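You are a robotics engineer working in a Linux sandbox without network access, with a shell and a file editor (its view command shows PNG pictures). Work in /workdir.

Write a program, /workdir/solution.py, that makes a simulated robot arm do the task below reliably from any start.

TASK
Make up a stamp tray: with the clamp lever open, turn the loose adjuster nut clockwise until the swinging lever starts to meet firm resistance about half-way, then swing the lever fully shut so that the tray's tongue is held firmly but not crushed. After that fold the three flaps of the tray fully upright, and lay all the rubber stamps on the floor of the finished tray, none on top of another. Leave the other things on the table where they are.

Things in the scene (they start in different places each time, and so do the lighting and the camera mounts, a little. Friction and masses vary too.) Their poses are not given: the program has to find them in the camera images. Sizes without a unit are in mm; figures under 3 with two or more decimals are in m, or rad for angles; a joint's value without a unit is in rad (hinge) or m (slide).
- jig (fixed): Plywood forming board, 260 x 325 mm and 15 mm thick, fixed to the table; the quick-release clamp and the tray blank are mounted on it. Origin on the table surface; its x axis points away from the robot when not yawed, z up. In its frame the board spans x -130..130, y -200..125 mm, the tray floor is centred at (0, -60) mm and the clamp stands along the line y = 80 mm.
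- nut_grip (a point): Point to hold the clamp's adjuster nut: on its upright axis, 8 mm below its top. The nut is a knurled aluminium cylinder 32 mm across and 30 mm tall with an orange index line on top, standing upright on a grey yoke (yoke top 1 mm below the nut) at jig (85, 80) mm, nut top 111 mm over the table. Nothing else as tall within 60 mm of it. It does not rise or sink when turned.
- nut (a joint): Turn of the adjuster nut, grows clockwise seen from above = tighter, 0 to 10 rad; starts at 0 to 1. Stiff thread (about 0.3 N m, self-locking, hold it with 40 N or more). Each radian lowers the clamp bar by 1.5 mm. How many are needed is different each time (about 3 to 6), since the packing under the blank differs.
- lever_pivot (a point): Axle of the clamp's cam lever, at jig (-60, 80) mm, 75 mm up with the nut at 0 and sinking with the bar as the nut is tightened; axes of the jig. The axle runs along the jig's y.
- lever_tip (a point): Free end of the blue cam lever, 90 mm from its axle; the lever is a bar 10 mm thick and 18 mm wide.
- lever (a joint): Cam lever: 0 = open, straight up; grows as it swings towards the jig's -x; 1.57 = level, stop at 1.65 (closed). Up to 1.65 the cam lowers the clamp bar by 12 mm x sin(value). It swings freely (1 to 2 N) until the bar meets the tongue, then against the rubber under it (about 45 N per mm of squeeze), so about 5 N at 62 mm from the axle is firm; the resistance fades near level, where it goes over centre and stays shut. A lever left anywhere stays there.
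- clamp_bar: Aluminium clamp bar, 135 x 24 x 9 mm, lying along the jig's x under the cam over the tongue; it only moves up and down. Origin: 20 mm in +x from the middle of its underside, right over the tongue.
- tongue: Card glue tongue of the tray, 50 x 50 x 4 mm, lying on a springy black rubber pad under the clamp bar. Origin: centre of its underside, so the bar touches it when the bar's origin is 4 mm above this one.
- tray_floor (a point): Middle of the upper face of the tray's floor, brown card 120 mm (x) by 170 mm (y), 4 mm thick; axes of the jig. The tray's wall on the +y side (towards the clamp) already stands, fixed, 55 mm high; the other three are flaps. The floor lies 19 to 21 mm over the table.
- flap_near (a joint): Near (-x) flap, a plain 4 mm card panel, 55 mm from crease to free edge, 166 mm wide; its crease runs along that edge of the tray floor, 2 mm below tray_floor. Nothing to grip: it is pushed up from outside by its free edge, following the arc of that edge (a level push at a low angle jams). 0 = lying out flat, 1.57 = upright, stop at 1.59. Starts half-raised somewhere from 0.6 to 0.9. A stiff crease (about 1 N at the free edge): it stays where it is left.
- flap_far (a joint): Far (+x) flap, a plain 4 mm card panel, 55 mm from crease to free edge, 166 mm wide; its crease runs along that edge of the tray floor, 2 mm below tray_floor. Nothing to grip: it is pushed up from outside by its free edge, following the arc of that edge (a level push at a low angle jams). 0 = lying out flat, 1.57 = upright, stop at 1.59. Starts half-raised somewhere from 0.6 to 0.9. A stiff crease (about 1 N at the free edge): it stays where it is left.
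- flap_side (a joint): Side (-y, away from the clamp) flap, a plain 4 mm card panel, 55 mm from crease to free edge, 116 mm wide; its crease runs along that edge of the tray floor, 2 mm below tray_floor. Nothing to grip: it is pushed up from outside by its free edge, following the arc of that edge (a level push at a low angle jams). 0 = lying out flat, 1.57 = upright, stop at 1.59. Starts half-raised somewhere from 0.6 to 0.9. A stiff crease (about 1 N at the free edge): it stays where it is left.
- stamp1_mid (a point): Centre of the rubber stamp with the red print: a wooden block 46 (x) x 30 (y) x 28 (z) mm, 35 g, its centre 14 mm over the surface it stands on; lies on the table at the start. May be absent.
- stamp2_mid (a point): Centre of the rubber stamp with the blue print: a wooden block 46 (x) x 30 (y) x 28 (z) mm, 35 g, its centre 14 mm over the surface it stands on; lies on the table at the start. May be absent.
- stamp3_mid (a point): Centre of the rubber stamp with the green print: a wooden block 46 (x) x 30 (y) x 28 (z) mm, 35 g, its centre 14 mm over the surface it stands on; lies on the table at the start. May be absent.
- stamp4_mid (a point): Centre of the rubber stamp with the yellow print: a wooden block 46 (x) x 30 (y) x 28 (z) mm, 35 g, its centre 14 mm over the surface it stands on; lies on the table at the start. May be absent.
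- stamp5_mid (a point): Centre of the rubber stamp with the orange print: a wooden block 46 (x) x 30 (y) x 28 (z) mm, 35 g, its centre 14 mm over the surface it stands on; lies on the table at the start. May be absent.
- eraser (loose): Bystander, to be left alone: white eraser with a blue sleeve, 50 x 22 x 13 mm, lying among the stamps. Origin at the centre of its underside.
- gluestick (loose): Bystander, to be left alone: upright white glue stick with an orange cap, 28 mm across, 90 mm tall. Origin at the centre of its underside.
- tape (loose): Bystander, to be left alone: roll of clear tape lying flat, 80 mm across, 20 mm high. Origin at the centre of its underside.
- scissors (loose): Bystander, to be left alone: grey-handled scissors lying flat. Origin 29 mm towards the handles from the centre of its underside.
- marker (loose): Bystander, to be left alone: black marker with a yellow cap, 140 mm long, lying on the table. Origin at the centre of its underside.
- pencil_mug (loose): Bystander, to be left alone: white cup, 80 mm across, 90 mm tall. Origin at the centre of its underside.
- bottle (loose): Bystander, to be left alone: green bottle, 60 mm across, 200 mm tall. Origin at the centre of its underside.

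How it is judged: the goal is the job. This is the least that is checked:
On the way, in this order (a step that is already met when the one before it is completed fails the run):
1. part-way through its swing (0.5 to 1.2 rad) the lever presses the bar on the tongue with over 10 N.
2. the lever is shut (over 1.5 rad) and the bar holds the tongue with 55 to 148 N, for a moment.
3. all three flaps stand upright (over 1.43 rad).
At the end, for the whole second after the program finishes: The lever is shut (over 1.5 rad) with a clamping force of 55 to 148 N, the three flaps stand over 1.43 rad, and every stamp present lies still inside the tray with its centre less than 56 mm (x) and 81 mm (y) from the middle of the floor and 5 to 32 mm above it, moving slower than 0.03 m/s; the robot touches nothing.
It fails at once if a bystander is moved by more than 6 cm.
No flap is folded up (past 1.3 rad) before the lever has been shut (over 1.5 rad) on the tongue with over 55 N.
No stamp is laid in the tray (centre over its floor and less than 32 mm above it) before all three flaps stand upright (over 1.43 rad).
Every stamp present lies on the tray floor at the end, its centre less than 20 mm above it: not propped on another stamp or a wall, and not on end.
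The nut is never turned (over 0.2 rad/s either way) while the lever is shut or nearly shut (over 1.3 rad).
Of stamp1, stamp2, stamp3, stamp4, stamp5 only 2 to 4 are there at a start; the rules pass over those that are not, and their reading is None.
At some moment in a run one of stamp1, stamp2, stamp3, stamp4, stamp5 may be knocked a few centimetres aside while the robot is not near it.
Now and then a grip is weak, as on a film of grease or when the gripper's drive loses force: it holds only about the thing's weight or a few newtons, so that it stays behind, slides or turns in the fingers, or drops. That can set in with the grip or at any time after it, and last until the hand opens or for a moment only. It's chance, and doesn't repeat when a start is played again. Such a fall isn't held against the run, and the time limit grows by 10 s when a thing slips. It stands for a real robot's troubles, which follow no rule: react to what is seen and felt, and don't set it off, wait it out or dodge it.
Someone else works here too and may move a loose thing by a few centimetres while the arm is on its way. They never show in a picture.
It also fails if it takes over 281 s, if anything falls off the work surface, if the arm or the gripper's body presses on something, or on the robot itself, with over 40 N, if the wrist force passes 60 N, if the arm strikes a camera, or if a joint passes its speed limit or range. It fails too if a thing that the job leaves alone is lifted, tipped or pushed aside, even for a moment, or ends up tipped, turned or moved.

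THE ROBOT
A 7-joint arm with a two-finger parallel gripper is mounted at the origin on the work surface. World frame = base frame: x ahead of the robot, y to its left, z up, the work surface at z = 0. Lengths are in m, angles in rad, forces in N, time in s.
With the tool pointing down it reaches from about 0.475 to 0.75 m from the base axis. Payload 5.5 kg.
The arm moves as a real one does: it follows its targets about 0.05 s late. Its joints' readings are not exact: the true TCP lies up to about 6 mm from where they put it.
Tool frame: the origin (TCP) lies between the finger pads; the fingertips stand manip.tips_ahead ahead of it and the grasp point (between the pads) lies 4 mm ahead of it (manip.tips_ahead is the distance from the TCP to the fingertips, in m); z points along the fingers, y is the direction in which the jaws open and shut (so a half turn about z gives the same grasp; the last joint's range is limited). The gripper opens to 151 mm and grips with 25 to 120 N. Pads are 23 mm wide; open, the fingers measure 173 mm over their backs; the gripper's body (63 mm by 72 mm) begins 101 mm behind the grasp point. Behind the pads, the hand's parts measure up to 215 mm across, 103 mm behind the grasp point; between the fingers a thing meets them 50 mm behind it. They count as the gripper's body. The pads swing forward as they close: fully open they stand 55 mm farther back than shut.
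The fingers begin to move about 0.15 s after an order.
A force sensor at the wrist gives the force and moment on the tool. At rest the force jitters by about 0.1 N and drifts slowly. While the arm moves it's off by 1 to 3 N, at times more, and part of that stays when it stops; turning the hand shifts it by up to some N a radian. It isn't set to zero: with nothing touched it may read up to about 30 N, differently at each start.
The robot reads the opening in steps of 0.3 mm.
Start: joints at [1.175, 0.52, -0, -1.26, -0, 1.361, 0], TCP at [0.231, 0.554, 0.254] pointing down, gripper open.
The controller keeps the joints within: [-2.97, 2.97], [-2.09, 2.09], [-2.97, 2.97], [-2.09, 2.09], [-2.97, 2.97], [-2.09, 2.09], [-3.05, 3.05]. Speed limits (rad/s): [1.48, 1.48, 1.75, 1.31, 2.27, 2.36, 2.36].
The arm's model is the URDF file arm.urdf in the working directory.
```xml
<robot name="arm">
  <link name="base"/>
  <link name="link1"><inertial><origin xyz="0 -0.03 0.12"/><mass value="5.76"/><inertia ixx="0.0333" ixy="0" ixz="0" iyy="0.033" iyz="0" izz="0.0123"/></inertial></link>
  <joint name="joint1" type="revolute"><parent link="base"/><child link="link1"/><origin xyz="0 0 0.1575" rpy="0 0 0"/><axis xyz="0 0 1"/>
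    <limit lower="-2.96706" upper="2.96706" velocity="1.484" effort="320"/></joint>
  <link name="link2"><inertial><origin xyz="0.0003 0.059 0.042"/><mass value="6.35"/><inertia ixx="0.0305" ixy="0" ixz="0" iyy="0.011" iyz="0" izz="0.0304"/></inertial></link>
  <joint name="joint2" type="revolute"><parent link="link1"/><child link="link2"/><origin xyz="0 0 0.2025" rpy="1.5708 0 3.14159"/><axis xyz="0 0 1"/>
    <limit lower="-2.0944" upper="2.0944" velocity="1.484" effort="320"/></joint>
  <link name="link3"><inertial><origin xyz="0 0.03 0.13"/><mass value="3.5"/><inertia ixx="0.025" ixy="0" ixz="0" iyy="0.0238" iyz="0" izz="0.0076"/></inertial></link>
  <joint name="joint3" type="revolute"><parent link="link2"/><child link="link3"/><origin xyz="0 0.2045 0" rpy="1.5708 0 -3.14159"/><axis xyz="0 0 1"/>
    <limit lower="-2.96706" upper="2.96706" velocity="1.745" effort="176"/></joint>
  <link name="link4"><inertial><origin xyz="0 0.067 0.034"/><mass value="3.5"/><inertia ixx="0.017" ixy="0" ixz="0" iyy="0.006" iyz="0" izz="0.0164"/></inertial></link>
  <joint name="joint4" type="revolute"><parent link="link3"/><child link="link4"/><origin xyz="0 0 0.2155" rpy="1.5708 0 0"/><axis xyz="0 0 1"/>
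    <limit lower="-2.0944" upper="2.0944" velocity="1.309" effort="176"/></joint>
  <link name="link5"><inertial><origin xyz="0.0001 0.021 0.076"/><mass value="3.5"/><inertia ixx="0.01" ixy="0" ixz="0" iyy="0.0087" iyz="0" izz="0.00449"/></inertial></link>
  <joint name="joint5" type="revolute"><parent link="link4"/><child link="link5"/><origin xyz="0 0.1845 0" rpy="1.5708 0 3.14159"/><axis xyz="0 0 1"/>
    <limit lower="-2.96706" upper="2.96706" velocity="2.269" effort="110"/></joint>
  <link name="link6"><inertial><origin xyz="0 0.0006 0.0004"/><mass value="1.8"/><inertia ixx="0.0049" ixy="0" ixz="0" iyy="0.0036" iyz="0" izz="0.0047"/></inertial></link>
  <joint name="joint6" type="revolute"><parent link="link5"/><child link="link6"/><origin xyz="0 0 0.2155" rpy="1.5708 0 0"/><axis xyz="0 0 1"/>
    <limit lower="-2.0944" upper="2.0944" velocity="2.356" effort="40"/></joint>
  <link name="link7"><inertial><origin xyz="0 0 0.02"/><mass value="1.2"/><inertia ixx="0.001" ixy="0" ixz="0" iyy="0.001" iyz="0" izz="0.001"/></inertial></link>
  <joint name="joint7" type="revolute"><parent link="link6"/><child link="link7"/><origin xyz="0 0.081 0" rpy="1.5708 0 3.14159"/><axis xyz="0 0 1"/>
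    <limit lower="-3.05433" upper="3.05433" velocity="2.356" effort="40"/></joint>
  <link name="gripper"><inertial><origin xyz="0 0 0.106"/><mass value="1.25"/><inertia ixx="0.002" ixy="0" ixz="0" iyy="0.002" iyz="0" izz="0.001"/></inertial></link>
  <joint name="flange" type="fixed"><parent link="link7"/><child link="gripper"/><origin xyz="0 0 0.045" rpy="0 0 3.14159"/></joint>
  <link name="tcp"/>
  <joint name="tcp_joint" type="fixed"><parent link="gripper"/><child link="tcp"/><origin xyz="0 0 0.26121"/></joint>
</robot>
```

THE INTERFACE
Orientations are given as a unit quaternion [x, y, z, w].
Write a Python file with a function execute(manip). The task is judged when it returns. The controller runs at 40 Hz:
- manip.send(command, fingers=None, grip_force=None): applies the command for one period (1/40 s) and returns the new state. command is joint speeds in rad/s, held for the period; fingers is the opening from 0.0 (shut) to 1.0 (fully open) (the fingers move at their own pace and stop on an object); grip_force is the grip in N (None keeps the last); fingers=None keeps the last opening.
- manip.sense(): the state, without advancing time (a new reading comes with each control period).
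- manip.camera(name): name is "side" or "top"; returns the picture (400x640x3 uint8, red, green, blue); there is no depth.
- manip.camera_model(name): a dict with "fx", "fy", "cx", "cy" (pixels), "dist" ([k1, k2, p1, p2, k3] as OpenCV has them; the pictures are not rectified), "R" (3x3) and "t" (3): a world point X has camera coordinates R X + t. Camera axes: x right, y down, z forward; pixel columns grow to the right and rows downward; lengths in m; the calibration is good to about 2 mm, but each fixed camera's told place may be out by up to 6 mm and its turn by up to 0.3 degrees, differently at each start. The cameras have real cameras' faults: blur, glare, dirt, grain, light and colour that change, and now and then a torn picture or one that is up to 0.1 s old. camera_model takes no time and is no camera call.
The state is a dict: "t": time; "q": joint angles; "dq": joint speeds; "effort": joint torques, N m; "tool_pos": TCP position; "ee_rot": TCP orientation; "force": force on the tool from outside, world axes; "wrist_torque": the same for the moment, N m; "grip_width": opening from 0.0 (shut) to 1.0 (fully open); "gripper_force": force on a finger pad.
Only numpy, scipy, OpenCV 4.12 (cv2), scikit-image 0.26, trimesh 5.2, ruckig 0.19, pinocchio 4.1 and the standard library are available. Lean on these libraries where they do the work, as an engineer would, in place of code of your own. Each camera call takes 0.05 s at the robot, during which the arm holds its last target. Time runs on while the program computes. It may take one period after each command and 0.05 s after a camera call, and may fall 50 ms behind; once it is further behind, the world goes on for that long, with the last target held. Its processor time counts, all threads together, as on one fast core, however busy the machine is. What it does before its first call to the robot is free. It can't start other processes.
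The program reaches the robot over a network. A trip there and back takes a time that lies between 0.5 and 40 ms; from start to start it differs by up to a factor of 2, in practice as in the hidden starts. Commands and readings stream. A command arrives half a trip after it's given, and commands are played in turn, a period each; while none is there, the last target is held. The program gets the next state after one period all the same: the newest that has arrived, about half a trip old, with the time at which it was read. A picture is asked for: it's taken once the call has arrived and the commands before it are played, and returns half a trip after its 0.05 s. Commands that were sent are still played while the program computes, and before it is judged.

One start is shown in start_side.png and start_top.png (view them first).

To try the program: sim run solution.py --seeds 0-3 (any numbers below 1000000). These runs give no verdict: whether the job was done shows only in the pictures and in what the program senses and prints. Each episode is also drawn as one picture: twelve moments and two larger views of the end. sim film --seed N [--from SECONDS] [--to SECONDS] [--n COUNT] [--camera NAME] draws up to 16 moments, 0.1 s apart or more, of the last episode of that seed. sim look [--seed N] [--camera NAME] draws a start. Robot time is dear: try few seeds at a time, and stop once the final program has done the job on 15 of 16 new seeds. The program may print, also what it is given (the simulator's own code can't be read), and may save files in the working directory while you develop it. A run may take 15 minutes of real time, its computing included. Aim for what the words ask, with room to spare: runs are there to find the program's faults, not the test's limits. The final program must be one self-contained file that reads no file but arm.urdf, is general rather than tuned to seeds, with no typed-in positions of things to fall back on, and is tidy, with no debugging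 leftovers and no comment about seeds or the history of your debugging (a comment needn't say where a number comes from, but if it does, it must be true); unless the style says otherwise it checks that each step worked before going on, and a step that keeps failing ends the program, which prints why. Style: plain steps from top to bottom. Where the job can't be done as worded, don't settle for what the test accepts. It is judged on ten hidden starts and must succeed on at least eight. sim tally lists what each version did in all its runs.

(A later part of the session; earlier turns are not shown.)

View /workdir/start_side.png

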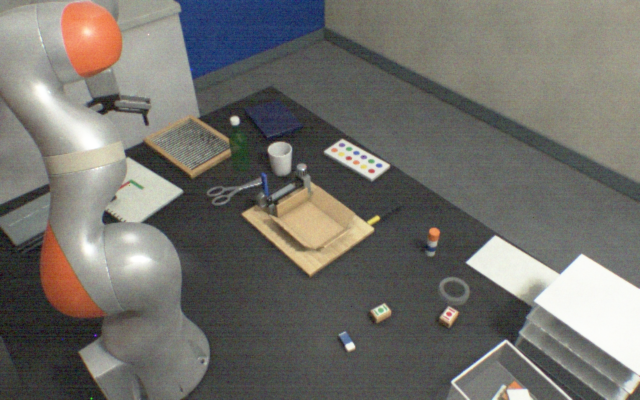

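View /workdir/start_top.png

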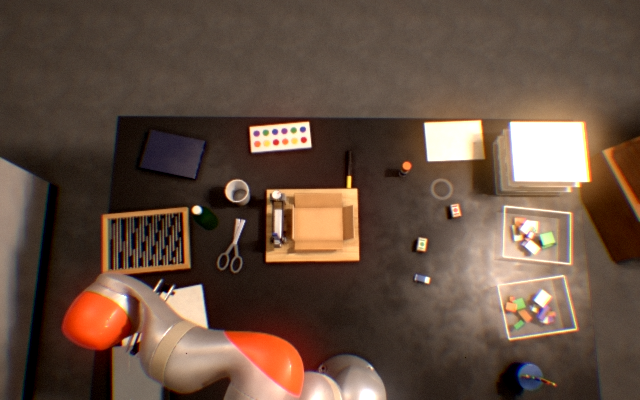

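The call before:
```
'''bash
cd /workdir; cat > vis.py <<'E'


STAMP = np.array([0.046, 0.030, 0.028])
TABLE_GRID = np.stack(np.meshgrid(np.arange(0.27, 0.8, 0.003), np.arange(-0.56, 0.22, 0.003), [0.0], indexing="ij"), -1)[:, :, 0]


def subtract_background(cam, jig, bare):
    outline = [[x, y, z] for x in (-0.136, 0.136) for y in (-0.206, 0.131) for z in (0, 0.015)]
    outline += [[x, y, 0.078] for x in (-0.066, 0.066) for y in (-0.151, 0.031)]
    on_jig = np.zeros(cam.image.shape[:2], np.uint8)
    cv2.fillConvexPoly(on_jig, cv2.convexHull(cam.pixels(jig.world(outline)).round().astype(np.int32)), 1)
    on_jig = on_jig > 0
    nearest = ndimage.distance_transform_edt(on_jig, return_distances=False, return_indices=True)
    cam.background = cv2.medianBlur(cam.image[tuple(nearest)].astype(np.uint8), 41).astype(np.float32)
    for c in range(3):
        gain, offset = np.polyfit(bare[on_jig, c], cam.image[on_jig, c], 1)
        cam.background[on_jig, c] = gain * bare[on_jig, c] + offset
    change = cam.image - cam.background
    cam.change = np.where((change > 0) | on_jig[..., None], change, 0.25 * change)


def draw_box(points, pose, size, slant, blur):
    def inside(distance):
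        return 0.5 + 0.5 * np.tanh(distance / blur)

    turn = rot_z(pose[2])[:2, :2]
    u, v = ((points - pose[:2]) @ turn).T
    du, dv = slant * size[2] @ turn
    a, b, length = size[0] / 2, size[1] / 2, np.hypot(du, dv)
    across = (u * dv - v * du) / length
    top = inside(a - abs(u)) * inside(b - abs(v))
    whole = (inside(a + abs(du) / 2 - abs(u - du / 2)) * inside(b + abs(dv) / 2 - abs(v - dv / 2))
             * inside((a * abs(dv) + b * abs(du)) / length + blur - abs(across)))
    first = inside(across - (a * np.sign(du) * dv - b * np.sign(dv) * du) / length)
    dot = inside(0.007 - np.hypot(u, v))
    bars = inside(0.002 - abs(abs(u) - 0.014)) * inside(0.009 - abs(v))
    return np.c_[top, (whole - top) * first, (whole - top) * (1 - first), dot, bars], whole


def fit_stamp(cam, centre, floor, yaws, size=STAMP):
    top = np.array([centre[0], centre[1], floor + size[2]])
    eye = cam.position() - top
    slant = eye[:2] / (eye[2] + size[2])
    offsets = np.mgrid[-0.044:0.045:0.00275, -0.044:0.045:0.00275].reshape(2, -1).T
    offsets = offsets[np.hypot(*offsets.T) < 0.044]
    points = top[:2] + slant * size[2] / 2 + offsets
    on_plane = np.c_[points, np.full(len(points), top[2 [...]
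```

7 [ 0.36 -0.54] b3.4 R2 0.41 0.24 d   9.2  -2.9  1.36 [-0.45 -0.03  0.34] [-0.05  0.    0.1 ] 42 32
7 [ 0.38 -0.27] b7.6 R2 0.92 0.90 d  -1.6  -0.4  0.05 [-0.14  0.15  0.56] [0.05 0.19 0.46] 65 37
7 [0.39 0.17] b2.4 R2 0.69 0.72 d  -6.9 -19.0  1.16 [-0.21 -0.07 -0.  ] [-0.01  0.    0.01] 5 4
7 [ 0.48 -0.54] b3.1 R2 0.38 0.16 d  -1.3  -4.4  1.43 [-0.42 -0.21  0.12] [-0.01 -0.    0.01] 40 21
7 [ 0.5  -0.28] b7.0 R2 0.43 0.67 d   4.9  -0.0  0.80 [-0.85 -0.1   0.3 ] [-0.14 -0.06  0.01] 49 21
7 [ 0.6  -0.52] b2.3 R2 0.21 0.21 d   0.1 -12.5  0.17 [-0.01  0.04  0.07] [-0.06 -0.    0.06] 35 24
7 [ 0.6  -0.56] b2.8 R2 0.32 0.08 d  -5.4  -4.7 -0.97 [-0.42 -0.12  0.28] [-0.02 -0.01 -0.  ] 47 13
7 [ 0.62 -0.26] b5.6 R2 0.92 0.66 d  -2.3   0.3  0.09 [-0.13  0.15  0.6 ] [-0.01  0.11  0.41] 63 19
7 [ 0.66 -0.52] b2.1 R2 0.09 0.26 d  -2.5  -7.8  1.12 [0.17 0.22 0.28] [-0.03 -0.    0.01] 14 26
7 [0.72 0.03] b7.2 R2 0.80 0.38 d   2.0  -5.1  1.21 [0.44 0.58 0.79] [-0.02  0.06  0.39] 47 30
7 [ 0.72 -0.56] b4.7 R2 0.67 0.63 d   7.0  12.3  0.72 [-0.32  0.11  0.22] [-0.04 -0.02 -0.  ] 52 30
7 [ 0.73 -0.36] b2.4 R2 0.30 0.64 d  -2.2   9.8 -0.10 [-0.34 -0.05  0.3 ] [-0.01  0.    0.02] 19 2
7 [ 0.75 -0.21] b5.2 R2 0.81 0.49 d   4.1  10.9  0.91 [0.25 0.77 0.97] [-0.1  -0.01  0.09] 52 14
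    0.34
8 [ 0.35 -0.53] b2.6 R2 0.42 0.86 d   1.3   4.8  1.41 [-0.36 -0.09  0.2 ] [0.   0.   0.01] 44 1
8 [ 0.38 -0.28] b7.7 R2 0.90 0.94 d   0.8   2.3  0.05 [-0.1   0.01  0.24] [0.16 0.28 0.45] 60 52
8 [ 0.39 -0.39] b7.4 R2 0.88 0.91 d   0.8   3.8  0.01 [-0.25 -0.03  0.41] [0.01 0.19 0.43] 61 45
8 [ 0.46 -0.56] b4.9 R2 0.36 0.33 d  -1.1  -2.2 -0.10 [-0.24 -0.09  0.13] [-0.01  0.01  0.03] 43 26
8 [ 0.5  -0.41] b7.6 R2 0.91 0.93 d  -0.0   4.2 -0.00 [-0.13  0.01  0.37] [0.16 0.27 0.43] 67 49
8 [ 0.5  -0.26] b7.6 R2 0.92 0.92 d   0.4   3.4 -0.02 [-0.04  0.12  0.38] [0.19 0.29 0.43] 60 49
8 [ 0.6  -0.53] b2.5 R2 0.19 0.22 d  -0.7 -13.2  0.23 [-0.02  0.06  0.13] [-0.09  0.    0.09] 31 28
8 [ 0.6  -0.26] b7.8 R2 0.55 0.58 d  -9.5  -3.8 -0.08 [-0.69 -0.35 -0.02] [-0.42 -0.02  0.02] 48 38
8 [ 0.6  -0.56] b2.7 R2 0.37 0.06 d  -5.4  -0.4  1.50 [-0.51 -0.27  0.01] [-0.02 -0.01 -0.  ] 46 21
8 [ 0.65 -0.53] b2.4 R2 0.11 0.23 d  -3.2  -1.8  1.04 [0.26 0.36 0.53] [-0.01  0.01  0.07] 13 31
8 [ 0.67 -0.36] b3.5 R2 0.33 0.48 d  -7.4  -6.5  0.19 [-0.14 -0.01  0.13] [-0.    0.01  0.02] 20 14
8 [ 0.71 -0.56] b4.8 R2 0.82 0.62 d  -3.3  22.4  1.28 [-0.34 -0.02  0.15] [-0.05 -0.    0.05] 61 25
8 [ 0.71 -0.02] b8.5 R2 0.82 0.87 d  -6.3 -11.0  0.01 [0.26 0.66 0.83] [0.   0.05 0.59] 43 41
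8 [ 0.73 -0.35] b3.5 R2 0.34 0.47 d  -5.8   6.8  0.19 [-0.23 -0.02  0.14] [-0.01  0.    0.03] 22 18
8 [ 0.73 -0.33] b3.5 R2 0.33 0.39 d  -6.7  -3.2  0.07 [-0.23 -0.08  0.07] [-0.01  0.    0.02] 22 19
8 [ 0.74 -0.19] b5.3 R2 0.84 0.55 d   3.1  20.6  1.24 [0.09 0.74 0.85] [-0.13  0.04  0.48] 56 46
8 [ 0.77 -0.15] b3.2 R2 0.09 0.95 d  -9.1  -8.1  0.18 [0.   0.14 0.23] [0.25 0.8  0.88] 12 56
8 [ 0.8  -0.51] b2.4 R2 0.29 0.52 d -15.6   5.2 -0.19 [0.08 0.66 1.12] [-0.05  0.    0.02] 64 13
< truncated lines 161-209 >
....   0.01 0.02] [-0.01  0.1   0.34] 5 53
11 [ 0.61 -0.25] b5.5 R2 0.79 0.91 d   0.5   1.1  0.01 [-0.    0.02  0.04] [0.03 0.18 0.42] 15 49
11 [ 0.65 -0.53] b2.1 R2 1.00 0.30 d  -4.2  -7.5 -0.93 [0. 0. 0.] [-0.05  0.    0.02] 0 34
11 [ 0.66 -0.04] b2.6 R2 0.60 0.71 d   1.1 -20.1  0.79 [-0.04 -0.03 -0.01] [-0.02 -0.02 -0.01] 8 3
11 [0.71 0.05] b6.8 R2 0.74 0.85 d  -8.4 -12.3  0.02 [0.18 0.22 0.28] [0.   0.26 0.5 ] 25 47
11 [ 0.72 -0.54] b2.2 R2 1.00 0.65 d  -5.7  -1.2  0.60 [0. 0. 0.] [-0.08 -0.01  0.02] 0 22
11 [ 0.72 -0.21] b3.8 R2 0.68 0.55 d  -2.4  17.0  0.97 [0.05 0.09 0.15] [-0.29 -0.04  0.26] 17 46
11 [ 0.74 -0.29] b2.4 R2 0.43 0.49 d   8.1 -11.6 -0.48 [-0.02  0.    0.04] [-0.03  0.    0.03] 7 18
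11 [ 0.78 -0.17] b3.4 R2 0.71 0.91 d -31.3 -24.3 -0.32 [-0.08 -0.06 -0.05] [0.42 0.59 0.73] 10 52
11 [ 0.8  -0.32] b3.0 R2 0.61 0.62 d -17.4 -10.4 -1.31 [-0.  0.  0.] [-0.08 -0.04  0.04] 3 44
    0.45
12 [ 0.29 -0.56] b2.4 R2 0.25 0.27 d   1.8  -0.4 -1.02 [0.04 0.17 0.33] [-0.08 -0.    0.  ] 26 7
12 [ 0.34 -0.51] b3.1 R2 0.37 0.27 d   0.8   2.4  0.70 [-0.24 -0.13 -0.04] [-0.08 -0.    0.  ] 24 7
12 [ 0.48 -0.55] b3.2 R2 0.45 0.33 d  -1.2   1.8  1.41 [-0.23 -0.2  -0.18] [-0.01  0.01  0.04] 23 23
12 [ 0.48 -0.24] b7.8 R2 0.55 0.49 d  -8.9  -2.5 -1.16 [-0.6  -0.33 -0.06] [-0.12 -0.01  0.02] 44 34
12 [ 0.49 -0.51] b2.9 R2 0.09 0.28 d   2.5  -0.1  0.42 [-0.03 -0.02 -0.  ] [-0.06 -0.    0.08] 18 28
12 [ 0.52 -0.39] b7.4 R2 0.82 0.89 d   3.9  -1.8  0.01 [-0.32 -0.23  0.13] [-0.11  0.19  0.46] 47 43
12 [ 0.53 -0.51] b2.6 R2 0.14 0.20 d  -0.7 -11.3 -0.78 [-0.04 -0.03 -0.01] [-0.08 -0.    0.12] 16 31
12 [ 0.6  -0.56] b2.1 R2 0.37 0.09 d  -1.8   7.4  1.24 [-0.25 -0.04  0.03] [-0.03 -0.01 -0.  ] 29 16
12 [ 0.61 -0.37] b7.3 R2 0.85 0.94 d   2.4  -1.3 -0.04 [-0.29 -0.19  0.07] [0.19 0.3  0.45] 49 48
12 [ 0.62 -0.52] b3.6 R2 0.21 0.33 d   1.1   5.9  1.05 [-0.07 -0.02  0.03] [-0.11  0.03  0.14] 20 36
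12 [ 0.62 -0.26] b7.3 R2 0.89 0.94 d   2.4  -0.0 -0.01 [-0.21 -0.09  0.19] [0.2  0.29 0.43] 55 45
12 [ 0.72 -0.34] b3.0 R2 0.28 0.42 d  -1.7  -0.3 -0.42 [-0.17 -0.04  0.06] [-0.05 -0.    0.05] 18 14
12 [ 0.72 -0.28] b3.4 R2 0.37 0.52 d  -2.8  -3.6 -0.06 [-0.17 -0.07  0.06] [-0.04 -0.    0.02] 19 17
12 [ 0.72 -0.02] b8.6 R2 0.79 0.85 d  -7.6 -10.7 -0.06 [0.23 0.56 0.95] [0.01 0.31 0.69] 49 42
12 [ 0.72 -0.56] b2.9 R2 0.31 0.52 d  -1.8  13.4 -1.32 [-0.09  0.02  0.05] [-0.02  0.01  0.04] 25 15
12 [ 0.74 -0.2 ] b5.3 R2 0.77 0.42 d   4.2  14.9 -1.09 [0.27 0.5  0.66] [-0.08  0.    0.33] 47 32
12 [ 0.78 -0.15] b3.1 R2 0.54 0.87 d -15.0 -12.1  1.34 [-0.03 -0.02 -0.01] [0.42 0.82 0.93] 2 46
12 [ 0.8 -0.5] b2.1 R2 0.39 0.22 d -28.7  16.5  1.15 [0.29 0.99 1.34] [-0.07  0.01  0.03] 31 22
12 [ 0.8  -0.31] b5.8 R2 0.69 0.70 d  -6.0  -6.3 -1.11 [-0.33 -0.31 -0.17] [-0.01  0.02  0.11] 57 53
    0.43
13 [ 0.35 -0.52] b2.3 R2 0.43 0.99 d   3.5   5.8  1.16 [-0.35 -0.07  0.33] [0.   0.   0.01] 36 0
13 [ 0.38 -0.28] b7.9 R2 0.54 0.59 d   9.8  -4.7  0.66 [-0.56 -0.01  0.38] [-0.44 -0.08  0.02] 39 23
13 [ 0.47 -0.55] b3.2 R2 0.32 0.22 d  -1.8  -3.6  1.09 [-0.2   0.01  0.35] [-0.    0.    0.03] 37 15
13 [ 0.5  -0.27] b7.0 R2 0.93 0.91 d  -1.5  -0.5 -0.02 [0.   0.1  0.53] [0.07 0.22 0.49] 43 24
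13 [ 0.6  -0.52] b2.2 R2 0.20 0.24 d  -1.4 -13.0  0.16 [-0.05  0.03  0.11] [-0.06  0.01  0.11] 26 17
13 [ 0.61 -0.56] b2.4 R2 0.32 0.11 d   0.7  -2.5 -1.39 [-0.33 -0.07  0.31] [-0.04 -0.01 -0.  ] 37 8
13 [ 0.61 -0.37] b7.8 R2 0.95 0.96 d  -1.9   0.6 -0.00 [0.11 0.36 0.65] [0.21 0.37 0.53] 55 31
13 [ 0.66 -0.52] b2.1 R2 0.11 0.29 d  -3.9  -7.3  1.00 [0.   0.07 0.15] [-0.01  0.01  0.05] 10 19
13 [ 0.71 -0.3 ] b3.1 R2 0.41 0.48 d   2.0  -4.8  0.05 [-0.19 -0.03  0.11] [-0.05  0.    0.03] 13 10
13 [ 0.72 -0.56] b4.5 R2 0.70 0.46 d  -0.9  11.3 -1.37 [-0.17  0.12  0.26] [-0.02 -0.    0.05] 36 17
13 [ 0.72 -0.03] b7.9 R2 0.80 0.78 d  -7.2 -12.5 -0.02 [0.53 0.76 1.07] [0.01 0.35 0.71] 48 25
13 [ 0.74 -0.36] b3.0 R2 0.31 0.47 d   0.4   3.6  0.02 [-0.24 -0.05  0.27] [-0.05  0.01  0.05] 14 10
13 [ 0.74 -0.19] b5.0 R2 0.86 0.38 d  10.6  12.6 -0.05 [0.11 0.97 1.14] [-0.06 -0.01  0.19] 52 11
13 [ 0.78 -0.14] b3.1 R2 0.11 0.83 d -10.9  -6.5 -0.26 [-0.05  0.    0.06] [0.32 0.79 0.92] 6 28
13 [ 0.8  -0.32] b3.1 R2 0.74 0.69 d -15.5  -7.3 -0.42 [-0.15  0.04  0.19] [-0.    0.05  0.11] 55 32
    0.33
14 [ 0.29 -0.56] b3.4 R2 0.49 0.29 d   0.1   2.8  0.49 [0.44 0.79 1.04] [-0.2  -0.04 -0.01] 53 24
14 [ 0.34 -0.52] b4.2 R2 0.40 0.30 d  -0.5   8.1  1.09 [-0.33 -0.05  0.24] [-0.19 -0.03 -0.01] 40 25
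14 [ 0.38 -0.25] b7.6 R2 0.49 0.52 d -10.7  -5.2  1.33 [-0.75 -0.28  0.02] [-0.33 -0.03  0.01] 45 28
14 [ 0.39 -0.38] b7.8 R2 0.89 0.92 d  -0.3   1.5 -0.00 [0.02 0.25 0.62] [0.14 0.27 0.44] 58 34
14 [ 0.48 -0.54] b2.7 R2 0.34 0.12 d   0.1   3.9 -1.55 [-0.16  0.02  0.2 ] [-0.01 -0.    0.01] 38 14
14 [ 0.49 -0.51] b2.6 R2 0.15 0.30 d  -0.1  -4.6  0.86 [-0.13 -0.01  0.02] [-0.03  0.    0.05] 32 17
14 [ 0.5  -0.39] b7.7 R2 0.85 0.90 d  -0.8   0.8 -0.02 [-0.21 -0.13  0.21] [-0.14  0.08  0.34] 56 33
14 [ 0.54 -0.51] b2.2 R2 0.19 0.23 d  -3.5  -9.8  0.16 [0.01 0.03 0.06] [-0.05  0.    0.07] 12 21
14 [ 0.6  -0.51] b2.2 R2 0.14 0.24 d   1.6  -7.3  0.15 [-0.01  0.02  0.04] [-0.05  0.    0.07] 16 20
14 [ 0.61 -0.56] b2.8 R2 0.32 0.29 d  -0.6   2.6 -1.29 [-0.36 -0.05  0.2 ] [-0.04 -0.01  0.01] 40 4
14 [ 0.66 -0.52] b2.2 R2 0.16 0.21 d  -3.3  -0.5 -0.81 [-0.03  0.05  0.11] [-0.01  0.01  0.02] 9 18
14 [ 0.7  -0.29] b2.3 R2 0.17 0.44 d   5.6  -5.1 -0.18 [-0.04  0.01  0.05] [-0.02  0.    0.03] 7 10
14 [ 0.72 -0.56] b2.4 R2 0.61 0.51 d   0.8  19.8  1.46 [-0.07 -0.    0.04] [-0.03 -0.    0.01] 19 7
14 [ 0.72 -0.36] b2.4 R2 0.44 0.40 d  -8.6   5.9 -0.19 [-0.03 -0.    0.02] [-0.02  0.01  0.04] 8 8
14 [ 0.72 -0.03] b7.5 R2 0.80 0.84 d  -6.8 -12.0 -0.02 [0.21 0.47 0.6 ] [0.   0.24 0.62] 38 35
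14 [ 0.74 -0.21] b3.4 R2 0.69 0.31 d  -1.2  10.3  1.44 [0.09 0.33 0.41] [-0.15 -0.01  0.01] 27 7
14 [ 0.78 -0.16] b3.6 R2 0.40 0.81 d  -3.2  -3.2 -0.19 [-0.03 -0.02  0.01] [0.25 0.69 0.84] 5 35
14 [ 0.8  -0.32] b3.8 R2 0.54 0.72 d  -7.6  -6.0 -0.75 [-0.14 -0.1  -0.04] [-0.02  0.01  0.05] 14 44
    0.4
15 [ 0.27 -0.56] b2.1 R2 0.47 0.83 d  -9.1   1.4  1.44 [0.32 0.75 0.88] [-0.    0.    0.01] 49 1
15 [ 0.35 -0.52] b2.4 R2 0.40 0.79 d   7.3   0.7  1.42 [-0.35 -0.07  0.18] [-0. -0.  0.] 36 1
15 [ 0.4  -0.26] b7.9 R2 0.90 0.94 d  -0.7   1.7 -0.01 [-0.03  0.17  0.43] [0.09 0.25 0.49] 51 44
15 [ 0.46 -0.56] b3.8 R2 0.35 0.24 d   2.1   3.2 -0.49 [-0.1   0.    0.12] [-0.    0.01  0.05] 34 17
15 [ 0.49 -0.5 ] b2.6 R2 0.17 0.30 d   0.5  -9.7  0.36 [-0.01  0.05  0.08] [-0.03  0.01  0.07] 14 25
15 [ 0.51 -0.27] b7.7 R2 0.90 0.94 d  -1.5   1.3  0.01 [-0.05  0.07  0.39] [0.17 0.3  0.48] 46 46
15 [ 0.55 -0.56] b2.1 R2 0.14 0.45 d  -8.9  -3.8 -1.48 [-0.3   0.02  0.21] [-0.02 -0.    0.  ] 42 22
15 [ 0.6  -0.56] b2.4 R2 0.17 0.07 d   0.2   0.5 -0.75 [-0.36 -0.02  0.22] [-0.04 -0.01 -0.  ] 38 13
15 [ 0.6  -0.27] b6.6 R2 0.59 0.59 d  -5.4 -11.7  0.03 [-0.38 -0.22 -0.02] [-0.39 -0.05  0.  ] 32 32
15 [ 0.61 -0.39] b6.7 R2 0.67 0.90 d  -2.8  -0.5  0.03 [-0.25 -0.1   0.17] [-0.14  0.13  0.36] 29 37
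15 [ 0.65 -0.52] b2.9 R2 0.18 0.23 d  -5.8  -5.2 -1.13 [0.05 0.12 0.22] [-0.04  0.01  0.05] 10 31
15 [ 0.69 -0.29] b2.3 R2 0.29 0.46 d   3.7  -0.9 -0.20 [-0.06 -0.01  0.01] [-0.03  0.    0.04] 7 10
15 [ 0.71 -0.56] b2.7 R2 0.57 0.47 d  -5.0  17.2 -0.10 [-0.19 -0.03  0.05] [-0.02  0.01  0.03] 22 11
15 [0.71 0.04] b8.1 R2 0.77 0.86 d  -7.1 -13.1 -0.02 [0.36 0.55 0.89] [0.01 0.26 0.6 ] 47 40
15 [ 0.75 -0.21] b4.3 R2 0.75 0.56 d   7.1  21.3 -0.49 [0.13 0.4  0.47] [-0.03  0.03  0.69] 33 19
15 [ 0.8  -0.31] b4.1 R2 0.68 0.74 d -11.1  -7.3 -1.19 [-0.23 -0.21 -0.14] [-0.    0.01  0.03] 34 19
15 [ 0.8  -0.16] b3.5 R2 0.63 0.61 d  -2.7   4.6 -0.29 [-0.03 -0.02 -0.  ] [-0.01  0.06  0.8 ] 2 41
    0.38
16 [ 0.29 -0.56] b2.6 R2 0.16 0.40 d   2.3  -4.0  1.13 [-0.11  0.03  0.2 ] [-0.07  0.06  0.16] 21 47
16 [ 0.35 -0.53] b3.5 R2 0.38 0.22 d   7.8   2.9 -0.14 [-0.22 -0.12 -0.04] [-0.03  0.    0.13] 18 48
16 [ 0.4  -0.28] b7.2 R2 0.88 0.93 d  -0.9  -1.5  0.05 [-0.22 -0.1   0.13] [0.01 0.15 0.42] 49 48
16 [ 0.4  -0.37] b6.9 R2 0.64 0.50 d -12.9  -1.7  0.05 [-0.57 -0.31 -0.12] [-0.49 -0.05  0.  ] 39 41
16 [ 0.48 -0.56] b3.5 R2 0.46 0.22 d  -4.3   1.7 -1.52 [-0.25 -0.02  0.07] [-0.01  0.    0.01] 31 25
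16 [ 0.49 -0.52] b2.7 R2 0.13 0.30 d   4.3 -13.6  0.61 [-0.05 -0.02  0.05] [-0.07 -0.    0.04] 22 31
16 [ 0.5  -0.26] b7.5 R2 0.89 0.92 d  -0.6  -0.4 -0.00 [-0.17 -0.01  0.35] [0.09 0.22 0.43] 55 48
16 [ 0.51 -0.4 ] b7.5 R2 0.87 0.93 d   0.5  -1.1 -0.01 [-0.19 -0.06  0.18] [0.07 0.16 0.33] 52 47
16 [ 0.6  -0.56] b2.5 R2 0.27 0.07 d  -4.6   5.3  0.12 [-0.34 -0.07  0.19] [-0.03 -0.01  0.  ] 42 24
16 [ 0.61 -0.52] b2.5 R2 0.15 0.27 d  -2.0 -10.3  0.22 [-0.04  0.02  0.08] [-0.09  0.01  0.07] 26 34
16 [ 0.61 -0.27] b7.6 R2 0.86 0.91 d   0.7   0.8  0.02 [-0.36 -0.21  0.26] [-0.08  0.18  0.4 ] 57 49
16 [ 0.66 -0.53] b2.3 R2 0.06 0.25 d  -1.2  -4.7  1.27 [-0.05 -0.01  0.03] [-0.03  0.01  0.06] 12 38
16 [ 0.71 -0.56] b3.7 R2 0.77 0.45 d   7.5  18.5 -0.19 [-0.34 -0.15 -0.02] [-0.04 -0.01  0.02] 45 40
16 [ 0.71 -0.36] b3.4 R2 0.28 0.40 d  -3.1  -7.5  0.07 [-0.17 -0.03  0.12] [-0.02  0.    0.02] 18 14
16 [ 0.71 -0.02] b8.3 R2 0.79 0.83 d  -6.7 -10.7 -0.05 [0.36 0.5  0.76] [0.   0.31 0.61] 46 49
16 [ 0.73 -0.3 ] b3.5 R2 0.32 0.52 d   4.7  -6.7 -0.27 [-0.18 -0.04  0.09] [-0.03  0.    0.03] 18 18
16 [ 0.77 -0.53] b2.3 R2 0.21 0.45 d -22.4 -11.9 -0.29 [-0.07  0.08  0.19] [-0.06 -0.02  0.03] 7 32
16 [ 0.78 -0.2 ] b4.4 R2 0.83 0.55 d   5.4  20.1  1.26 [0.13 0.62 0.72] [-0.26 -0.01  0.58] 50 44
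16 [ 0.8  -0.32] b3.1 R2 0.72 0.69 d -10.9  -8.3 -0.35 [-0.36 -0.3  -0.14] [-0.04  0.    0.03] 59 46
    0.42
17 [ 0.27 -0.56] b3.3 R2 0.38 0.43 d  -2.0  -9.5  1.31 [0.24 0.78 1.14] [-0.12  0.05  0.17] 47 36
17 [ 0.34 -0.51] b4.5 R2 0.48 0.45 d   5.9   2.9 -1.49 [-0.35 -0.1   0.14] [-0.12  0.06  0.17] 52 37
17 [ 0.38 -0.37] b7.7 R2 0.92 0.94 d   0.6  -1.1  0.01 [0.05 0.26 0.68] [0.19 0.31 0.48] 66 42
17 [ 0.39 -0.27] b7.4 R2 0.93 0.93 d   0.6  -1.0 -0.02 [0.18 0.36 0.56] [0.18 0.31 0.47] 52 39
17 [ 0.47 -0.53] b3.3 R2 0.42 0.19 d   0.7   1.0  1.57 [-0.24 -0.04  0.14] [-0.02  0.    0.04] 48 21
17 [ 0.47 -0.28] b6.5 R2 0.45 0.53 d   7.9  -2.2  0.67 [-0.39 -0.02  0.19] [-0.45 -0.09  0.08] 39 30
17 [ 0.5  -0.37] b7.0 R2 0.90 0.92 d  -0.2  -1.3  0.03 [0.05 0.16 0.38] [0.04 0.18 0.45] 41 37
17 [ 0.59 -0.52] b2.2 R2 0.21 0.21 d  -0.3 -13.6  0.15 [0.04 0.07 0.09] [-0.05  0.    0.1 ] 37 20
17 [ 0.61 -0.56] b2.6 R2 0.40 0.12 d   1.5  -4.9 -1.26 [-0.26 -0.04  0.18] [-0.02  0.    0.02] 49 8
17 [ 0.62 -0.37] b7.6 R2 0.88 0.92 d  -0.3  -1.5 -0.04 [-0.    0.17  0.49] [0.18 0.28 0.39] 64 39
17 [ 0.68 -0.28] b3.5 R2 0.38 0.52 d   4.6  -6.9  0.10 [-0.29 -0.09  0.12] [-0.05 -0.01  0.03] 24 13
17 [ 0.71 -0.  ] b8.6 R2 0.81 0.84 d  -6.9 -12.2 -0.01 [0.45 0.69 1.15] [0.   0.19 0.57] 53 32
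17 [ 0.71 -0.55] b4.0 R2 0.65 0.62 d   4.0   9.7  1.10 [-0.27  0.2   0.3 ] [-0.03  0.01  0.04] 54 19
17 [ 0.72 -0.33] b3.6 R2 0.31 0.41 d  -1.0  -1.3 -0.35 [-0.34 -0.06  0.23] [-0.05 -0.    0.04] 27 13
17 [ 0.75 -0.2 ] b4.6 R2 0.87 0.49 d   7.3  17.6  1.30 [0.07 0.9  1.04] [-0.18  0.04  0.29] 63 20
17 [ 0.8 -0.5] b2.2 R2 0.30 0.35 d -18.0   4.4  1.36 [-0.51  0.31  1.07] [-0.06 -0.01  0.03] 61 10
17 [ 0.8  -0.31] b6.6 R2 0.69 0.69 d  -7.1  -8.5 -1.21 [-0.28 -0.21  0.01] [-0.01  0.03  0.08] 72 45
17 [ 0.8  -0.16] b3.3 R2 0.38 0.84 d  -8.9  -7.2  0.09 [-0.01  0.    0.01] [0.31 0.75 0.9 ] 3 40
    0.4
18 [ 0.27 -0.56] b2.1 R2 0.17 0.47 d  -3.3  -8.8 -0.31 [0.04 0.12 0.26] [-0.04  0.03  0.11] 18 46
18 [ 0.35 -0.51] b4.4 R2 0.56 0.43 d   8.6  -1.1 -1.46 [-0.28 -0.18  0.02] [-0.03  0.04  0.11] 50 47
18 [ 0.38 -0.36] b7.3 R2 0.83 0.91 d  -1.4  -4.4  0.00 [-0.22 -0.21  0.03] [0.04 0.16 0.38] 49 47
18 [ 0.4  -0.25] b7.0 R2 0.88 0.93 d  -2.2  -4.9 -0.01 [-0.21 -0.2  -0.11] [-0.01  0.08  0.3 ] 44 44
18 [ 0.47 -0.52] b4.3 R2 0.63 0.37 d   7.6   6.3  1.15 [-0.28 -0.18 -0.07] [-0.04  0.    0.02] 45 30
18 [ 0.5  -0.27] b6.9 R2 0.88 0.92 d   0.2  -4.9 -0.01 [-0.22 -0.21 -0.05] [-0.08  0.1   0.4 ] 41 48
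18 [ 0.59 -0.52] b3.4 R2 0.68 0.22 d  -6.0  19.5  0.50 [-0.37 -0.18 -0.09] [-0.07 -0.01  0.08] 41 29
18 [ 0.6  -0.25] b6.5 R2 0.81 0.57 d -13.1 -12.2  0.07 [-0.36 -0.21 -0.18] [-0.41 -0.06 -0.01] 32 39
18 [ 0.62 -0.38] b6.7 R2 0.82 0.89 d   0.4  -5.8 -0.03 [-0.23 -0.19  0.02] [0.1  0.22 0.35] 46 49
18 [ 0.67 -0.53] b2.5 R2 0.11 0.29 d  13.2   6.4  0.97 [0.01 0.05 0.14] [-0.04  0.    0.04] 40 31
18 [ 0.7  -0.29] b3.4 R2 0.31 0.42 d  -4.2  -8.7  0.40 [-0.12 -0.04  0.12] [-0.04  0.    0.03] 28 20
18 [ 0.72 -0.54] b4.2 R2 0.72 0.65 d   6.2   4.4  0.60 [-0.45 -0.21  0.11] [-0.06 -0.    0.03] 43 22
18 [0.72 0.04] b7.3 R2 0.78 0.79 d  -7.5 -13.4 -0.13 [0.16 0.26 0.43] [-0.    0.23  0.56] 41 43
18 [ 0.73 -0.35] b4.1 R2 0.33 0.50 d   2.9   5.2  0.34 [-0.18 -0.05  0.14] [-0.03 -0.01  0.04] 34 23
18 [ 0.73 -0.18] b4.9 R2 0.71 0.55 d  -0.5  13.3  0.98 [-0.19  0.16  0.22] [-0.21 -0.01  0.22] 37 44
18 [ 0.8 -0.5] b3.1 R2 0.30 0.67 d  -9.1  16.0  1.32 [-0.13  0.27  0.54] [-0.02 -0.    0.02] 35 11
18 [ 0.8  -0.31] b4.5 R2 0.73 0.71 d  -8.7  -9.8 -0.74 [-0.19 -0.18 -0.08] [-0.04 -0.02  0.02] 41 47
18 [ 0.8  -0.15] b2.7 R2 0.47 0.70 d -18.6   1.7  0.64 [-0.01 -0.01 -0.  ] [0.1  0.59 0.7 ] 3 49
    0.46
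19 [ 0.38 -0.26] b7.5 R2 0.49 0.59 d   7.9  -8.3  0.62 [-0.45 -0.03  0.14] [-0.44 -0.09  0.01] 38 33
19 [ 0.41 -0.38] b7.5 R2 0.85 0.92 d  -1.8  -0.7  0.02 [-0.03  0.12  0.38] [0.12 0.27 0.49] 38 47
19 [ 0.46 -0.56] b3.2 R2 0.36 0.27 d -14.0   7.6 -0.62 [-0.05  0.    0.1 ] [-0.    0.    0.02] 21 25
19 [ 0.5 -0.5] b2.7 R2 0.08 0.29 d   2.2  -7.1  0.04 [-0.02 -0.    0.02] [-0.08  0.01  0.06] 16 32
19 [ 0.51 -0.37] b7.0 R2 0.81 0.91 d  -1.5  -2.0  0.01 [-0.23 -0.12  0.25] [-0.13  0.07  0.42] 43 44
19 [ 0.55 -0.51] b2.3 R2 0.15 0.22 d  -4.9 -14.9  0.08 [-0.05 -0.    0.06] [-0.09  0.01  0.08] 16 30
19 [ 0.6  -0.39] b7.3 R2 0.89 0.92 d  -0.6  -1.2 -0.02 [-0.1   0.02  0.26] [0.01 0.18 0.4 ] 53 45
19 [ 0.62 -0.56] b2.7 R2 0.34 0.12 d  -2.9  -1.0 -1.31 [-0.32  0.02  0.18] [-0.04 -0.01  0.01] 38 11
19 [ 0.62 -0.52] b2.6 R2 0.11 0.31 d   0.3  -8.8  0.40 [-0.05  0.    0.08] [-0.1   0.01  0.1 ] 24 33
19 [ 0.63 -0.26] b7.8 R2 0.94 0.95 d  -1.0  -0.6  0.02 [0.01 0.19 0.47] [0.17 0.28 0.43] 57 47
19 [ 0.67 -0.52] b2.3 R2 0.06 0.23 d  -3.2  -3.7  1.29 [0.01 0.03 0.05] [-0.04  0.01  0.07] 13 37
19 [ 0.71 -0.56] b4.1 R2 0.75 0.27 d   1.1  16.6  0.34 [-0.11  0.01  0.06] [-0.03 -0.    0.02] 40 33
19 [ 0.72 -0.02] b8.7 R2 0.81 0.85 d  -6.9 -11.8 -0.03 [0.68 0.84 1.19] [0.01 0.28 0.7 ] 51 44
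19 [ 0.72 -0.36] b3.3 R2 0.28 0.39 d   0.1  -4.4  0.02 [-0.21 -0.03  0.18] [-0.06 -0.01  0.03] 16 15
19 [ 0.74 -0.29] b3.3 R2 0.34 0.49 d  -5.0  -5.8 -0.09 [-0.16 -0.04  0.12] [-0.06 -0.01  0.02] 16 17
19 [ 0.78 -0.52] b2.2 R2 0.20 0.49 d -25.3 -12.3 -0.25 [-0.1   0.24  0.43] [-0.05 -0.01  0.04] 9 24
19 [ 0.78 -0.2 ] b4.7 R2 0.83 0.56 d   8.5  20.1  1.31 [0.16 0.8  0.9 ] [-0.18  0.01  0.66] 52 35
    0.37
```

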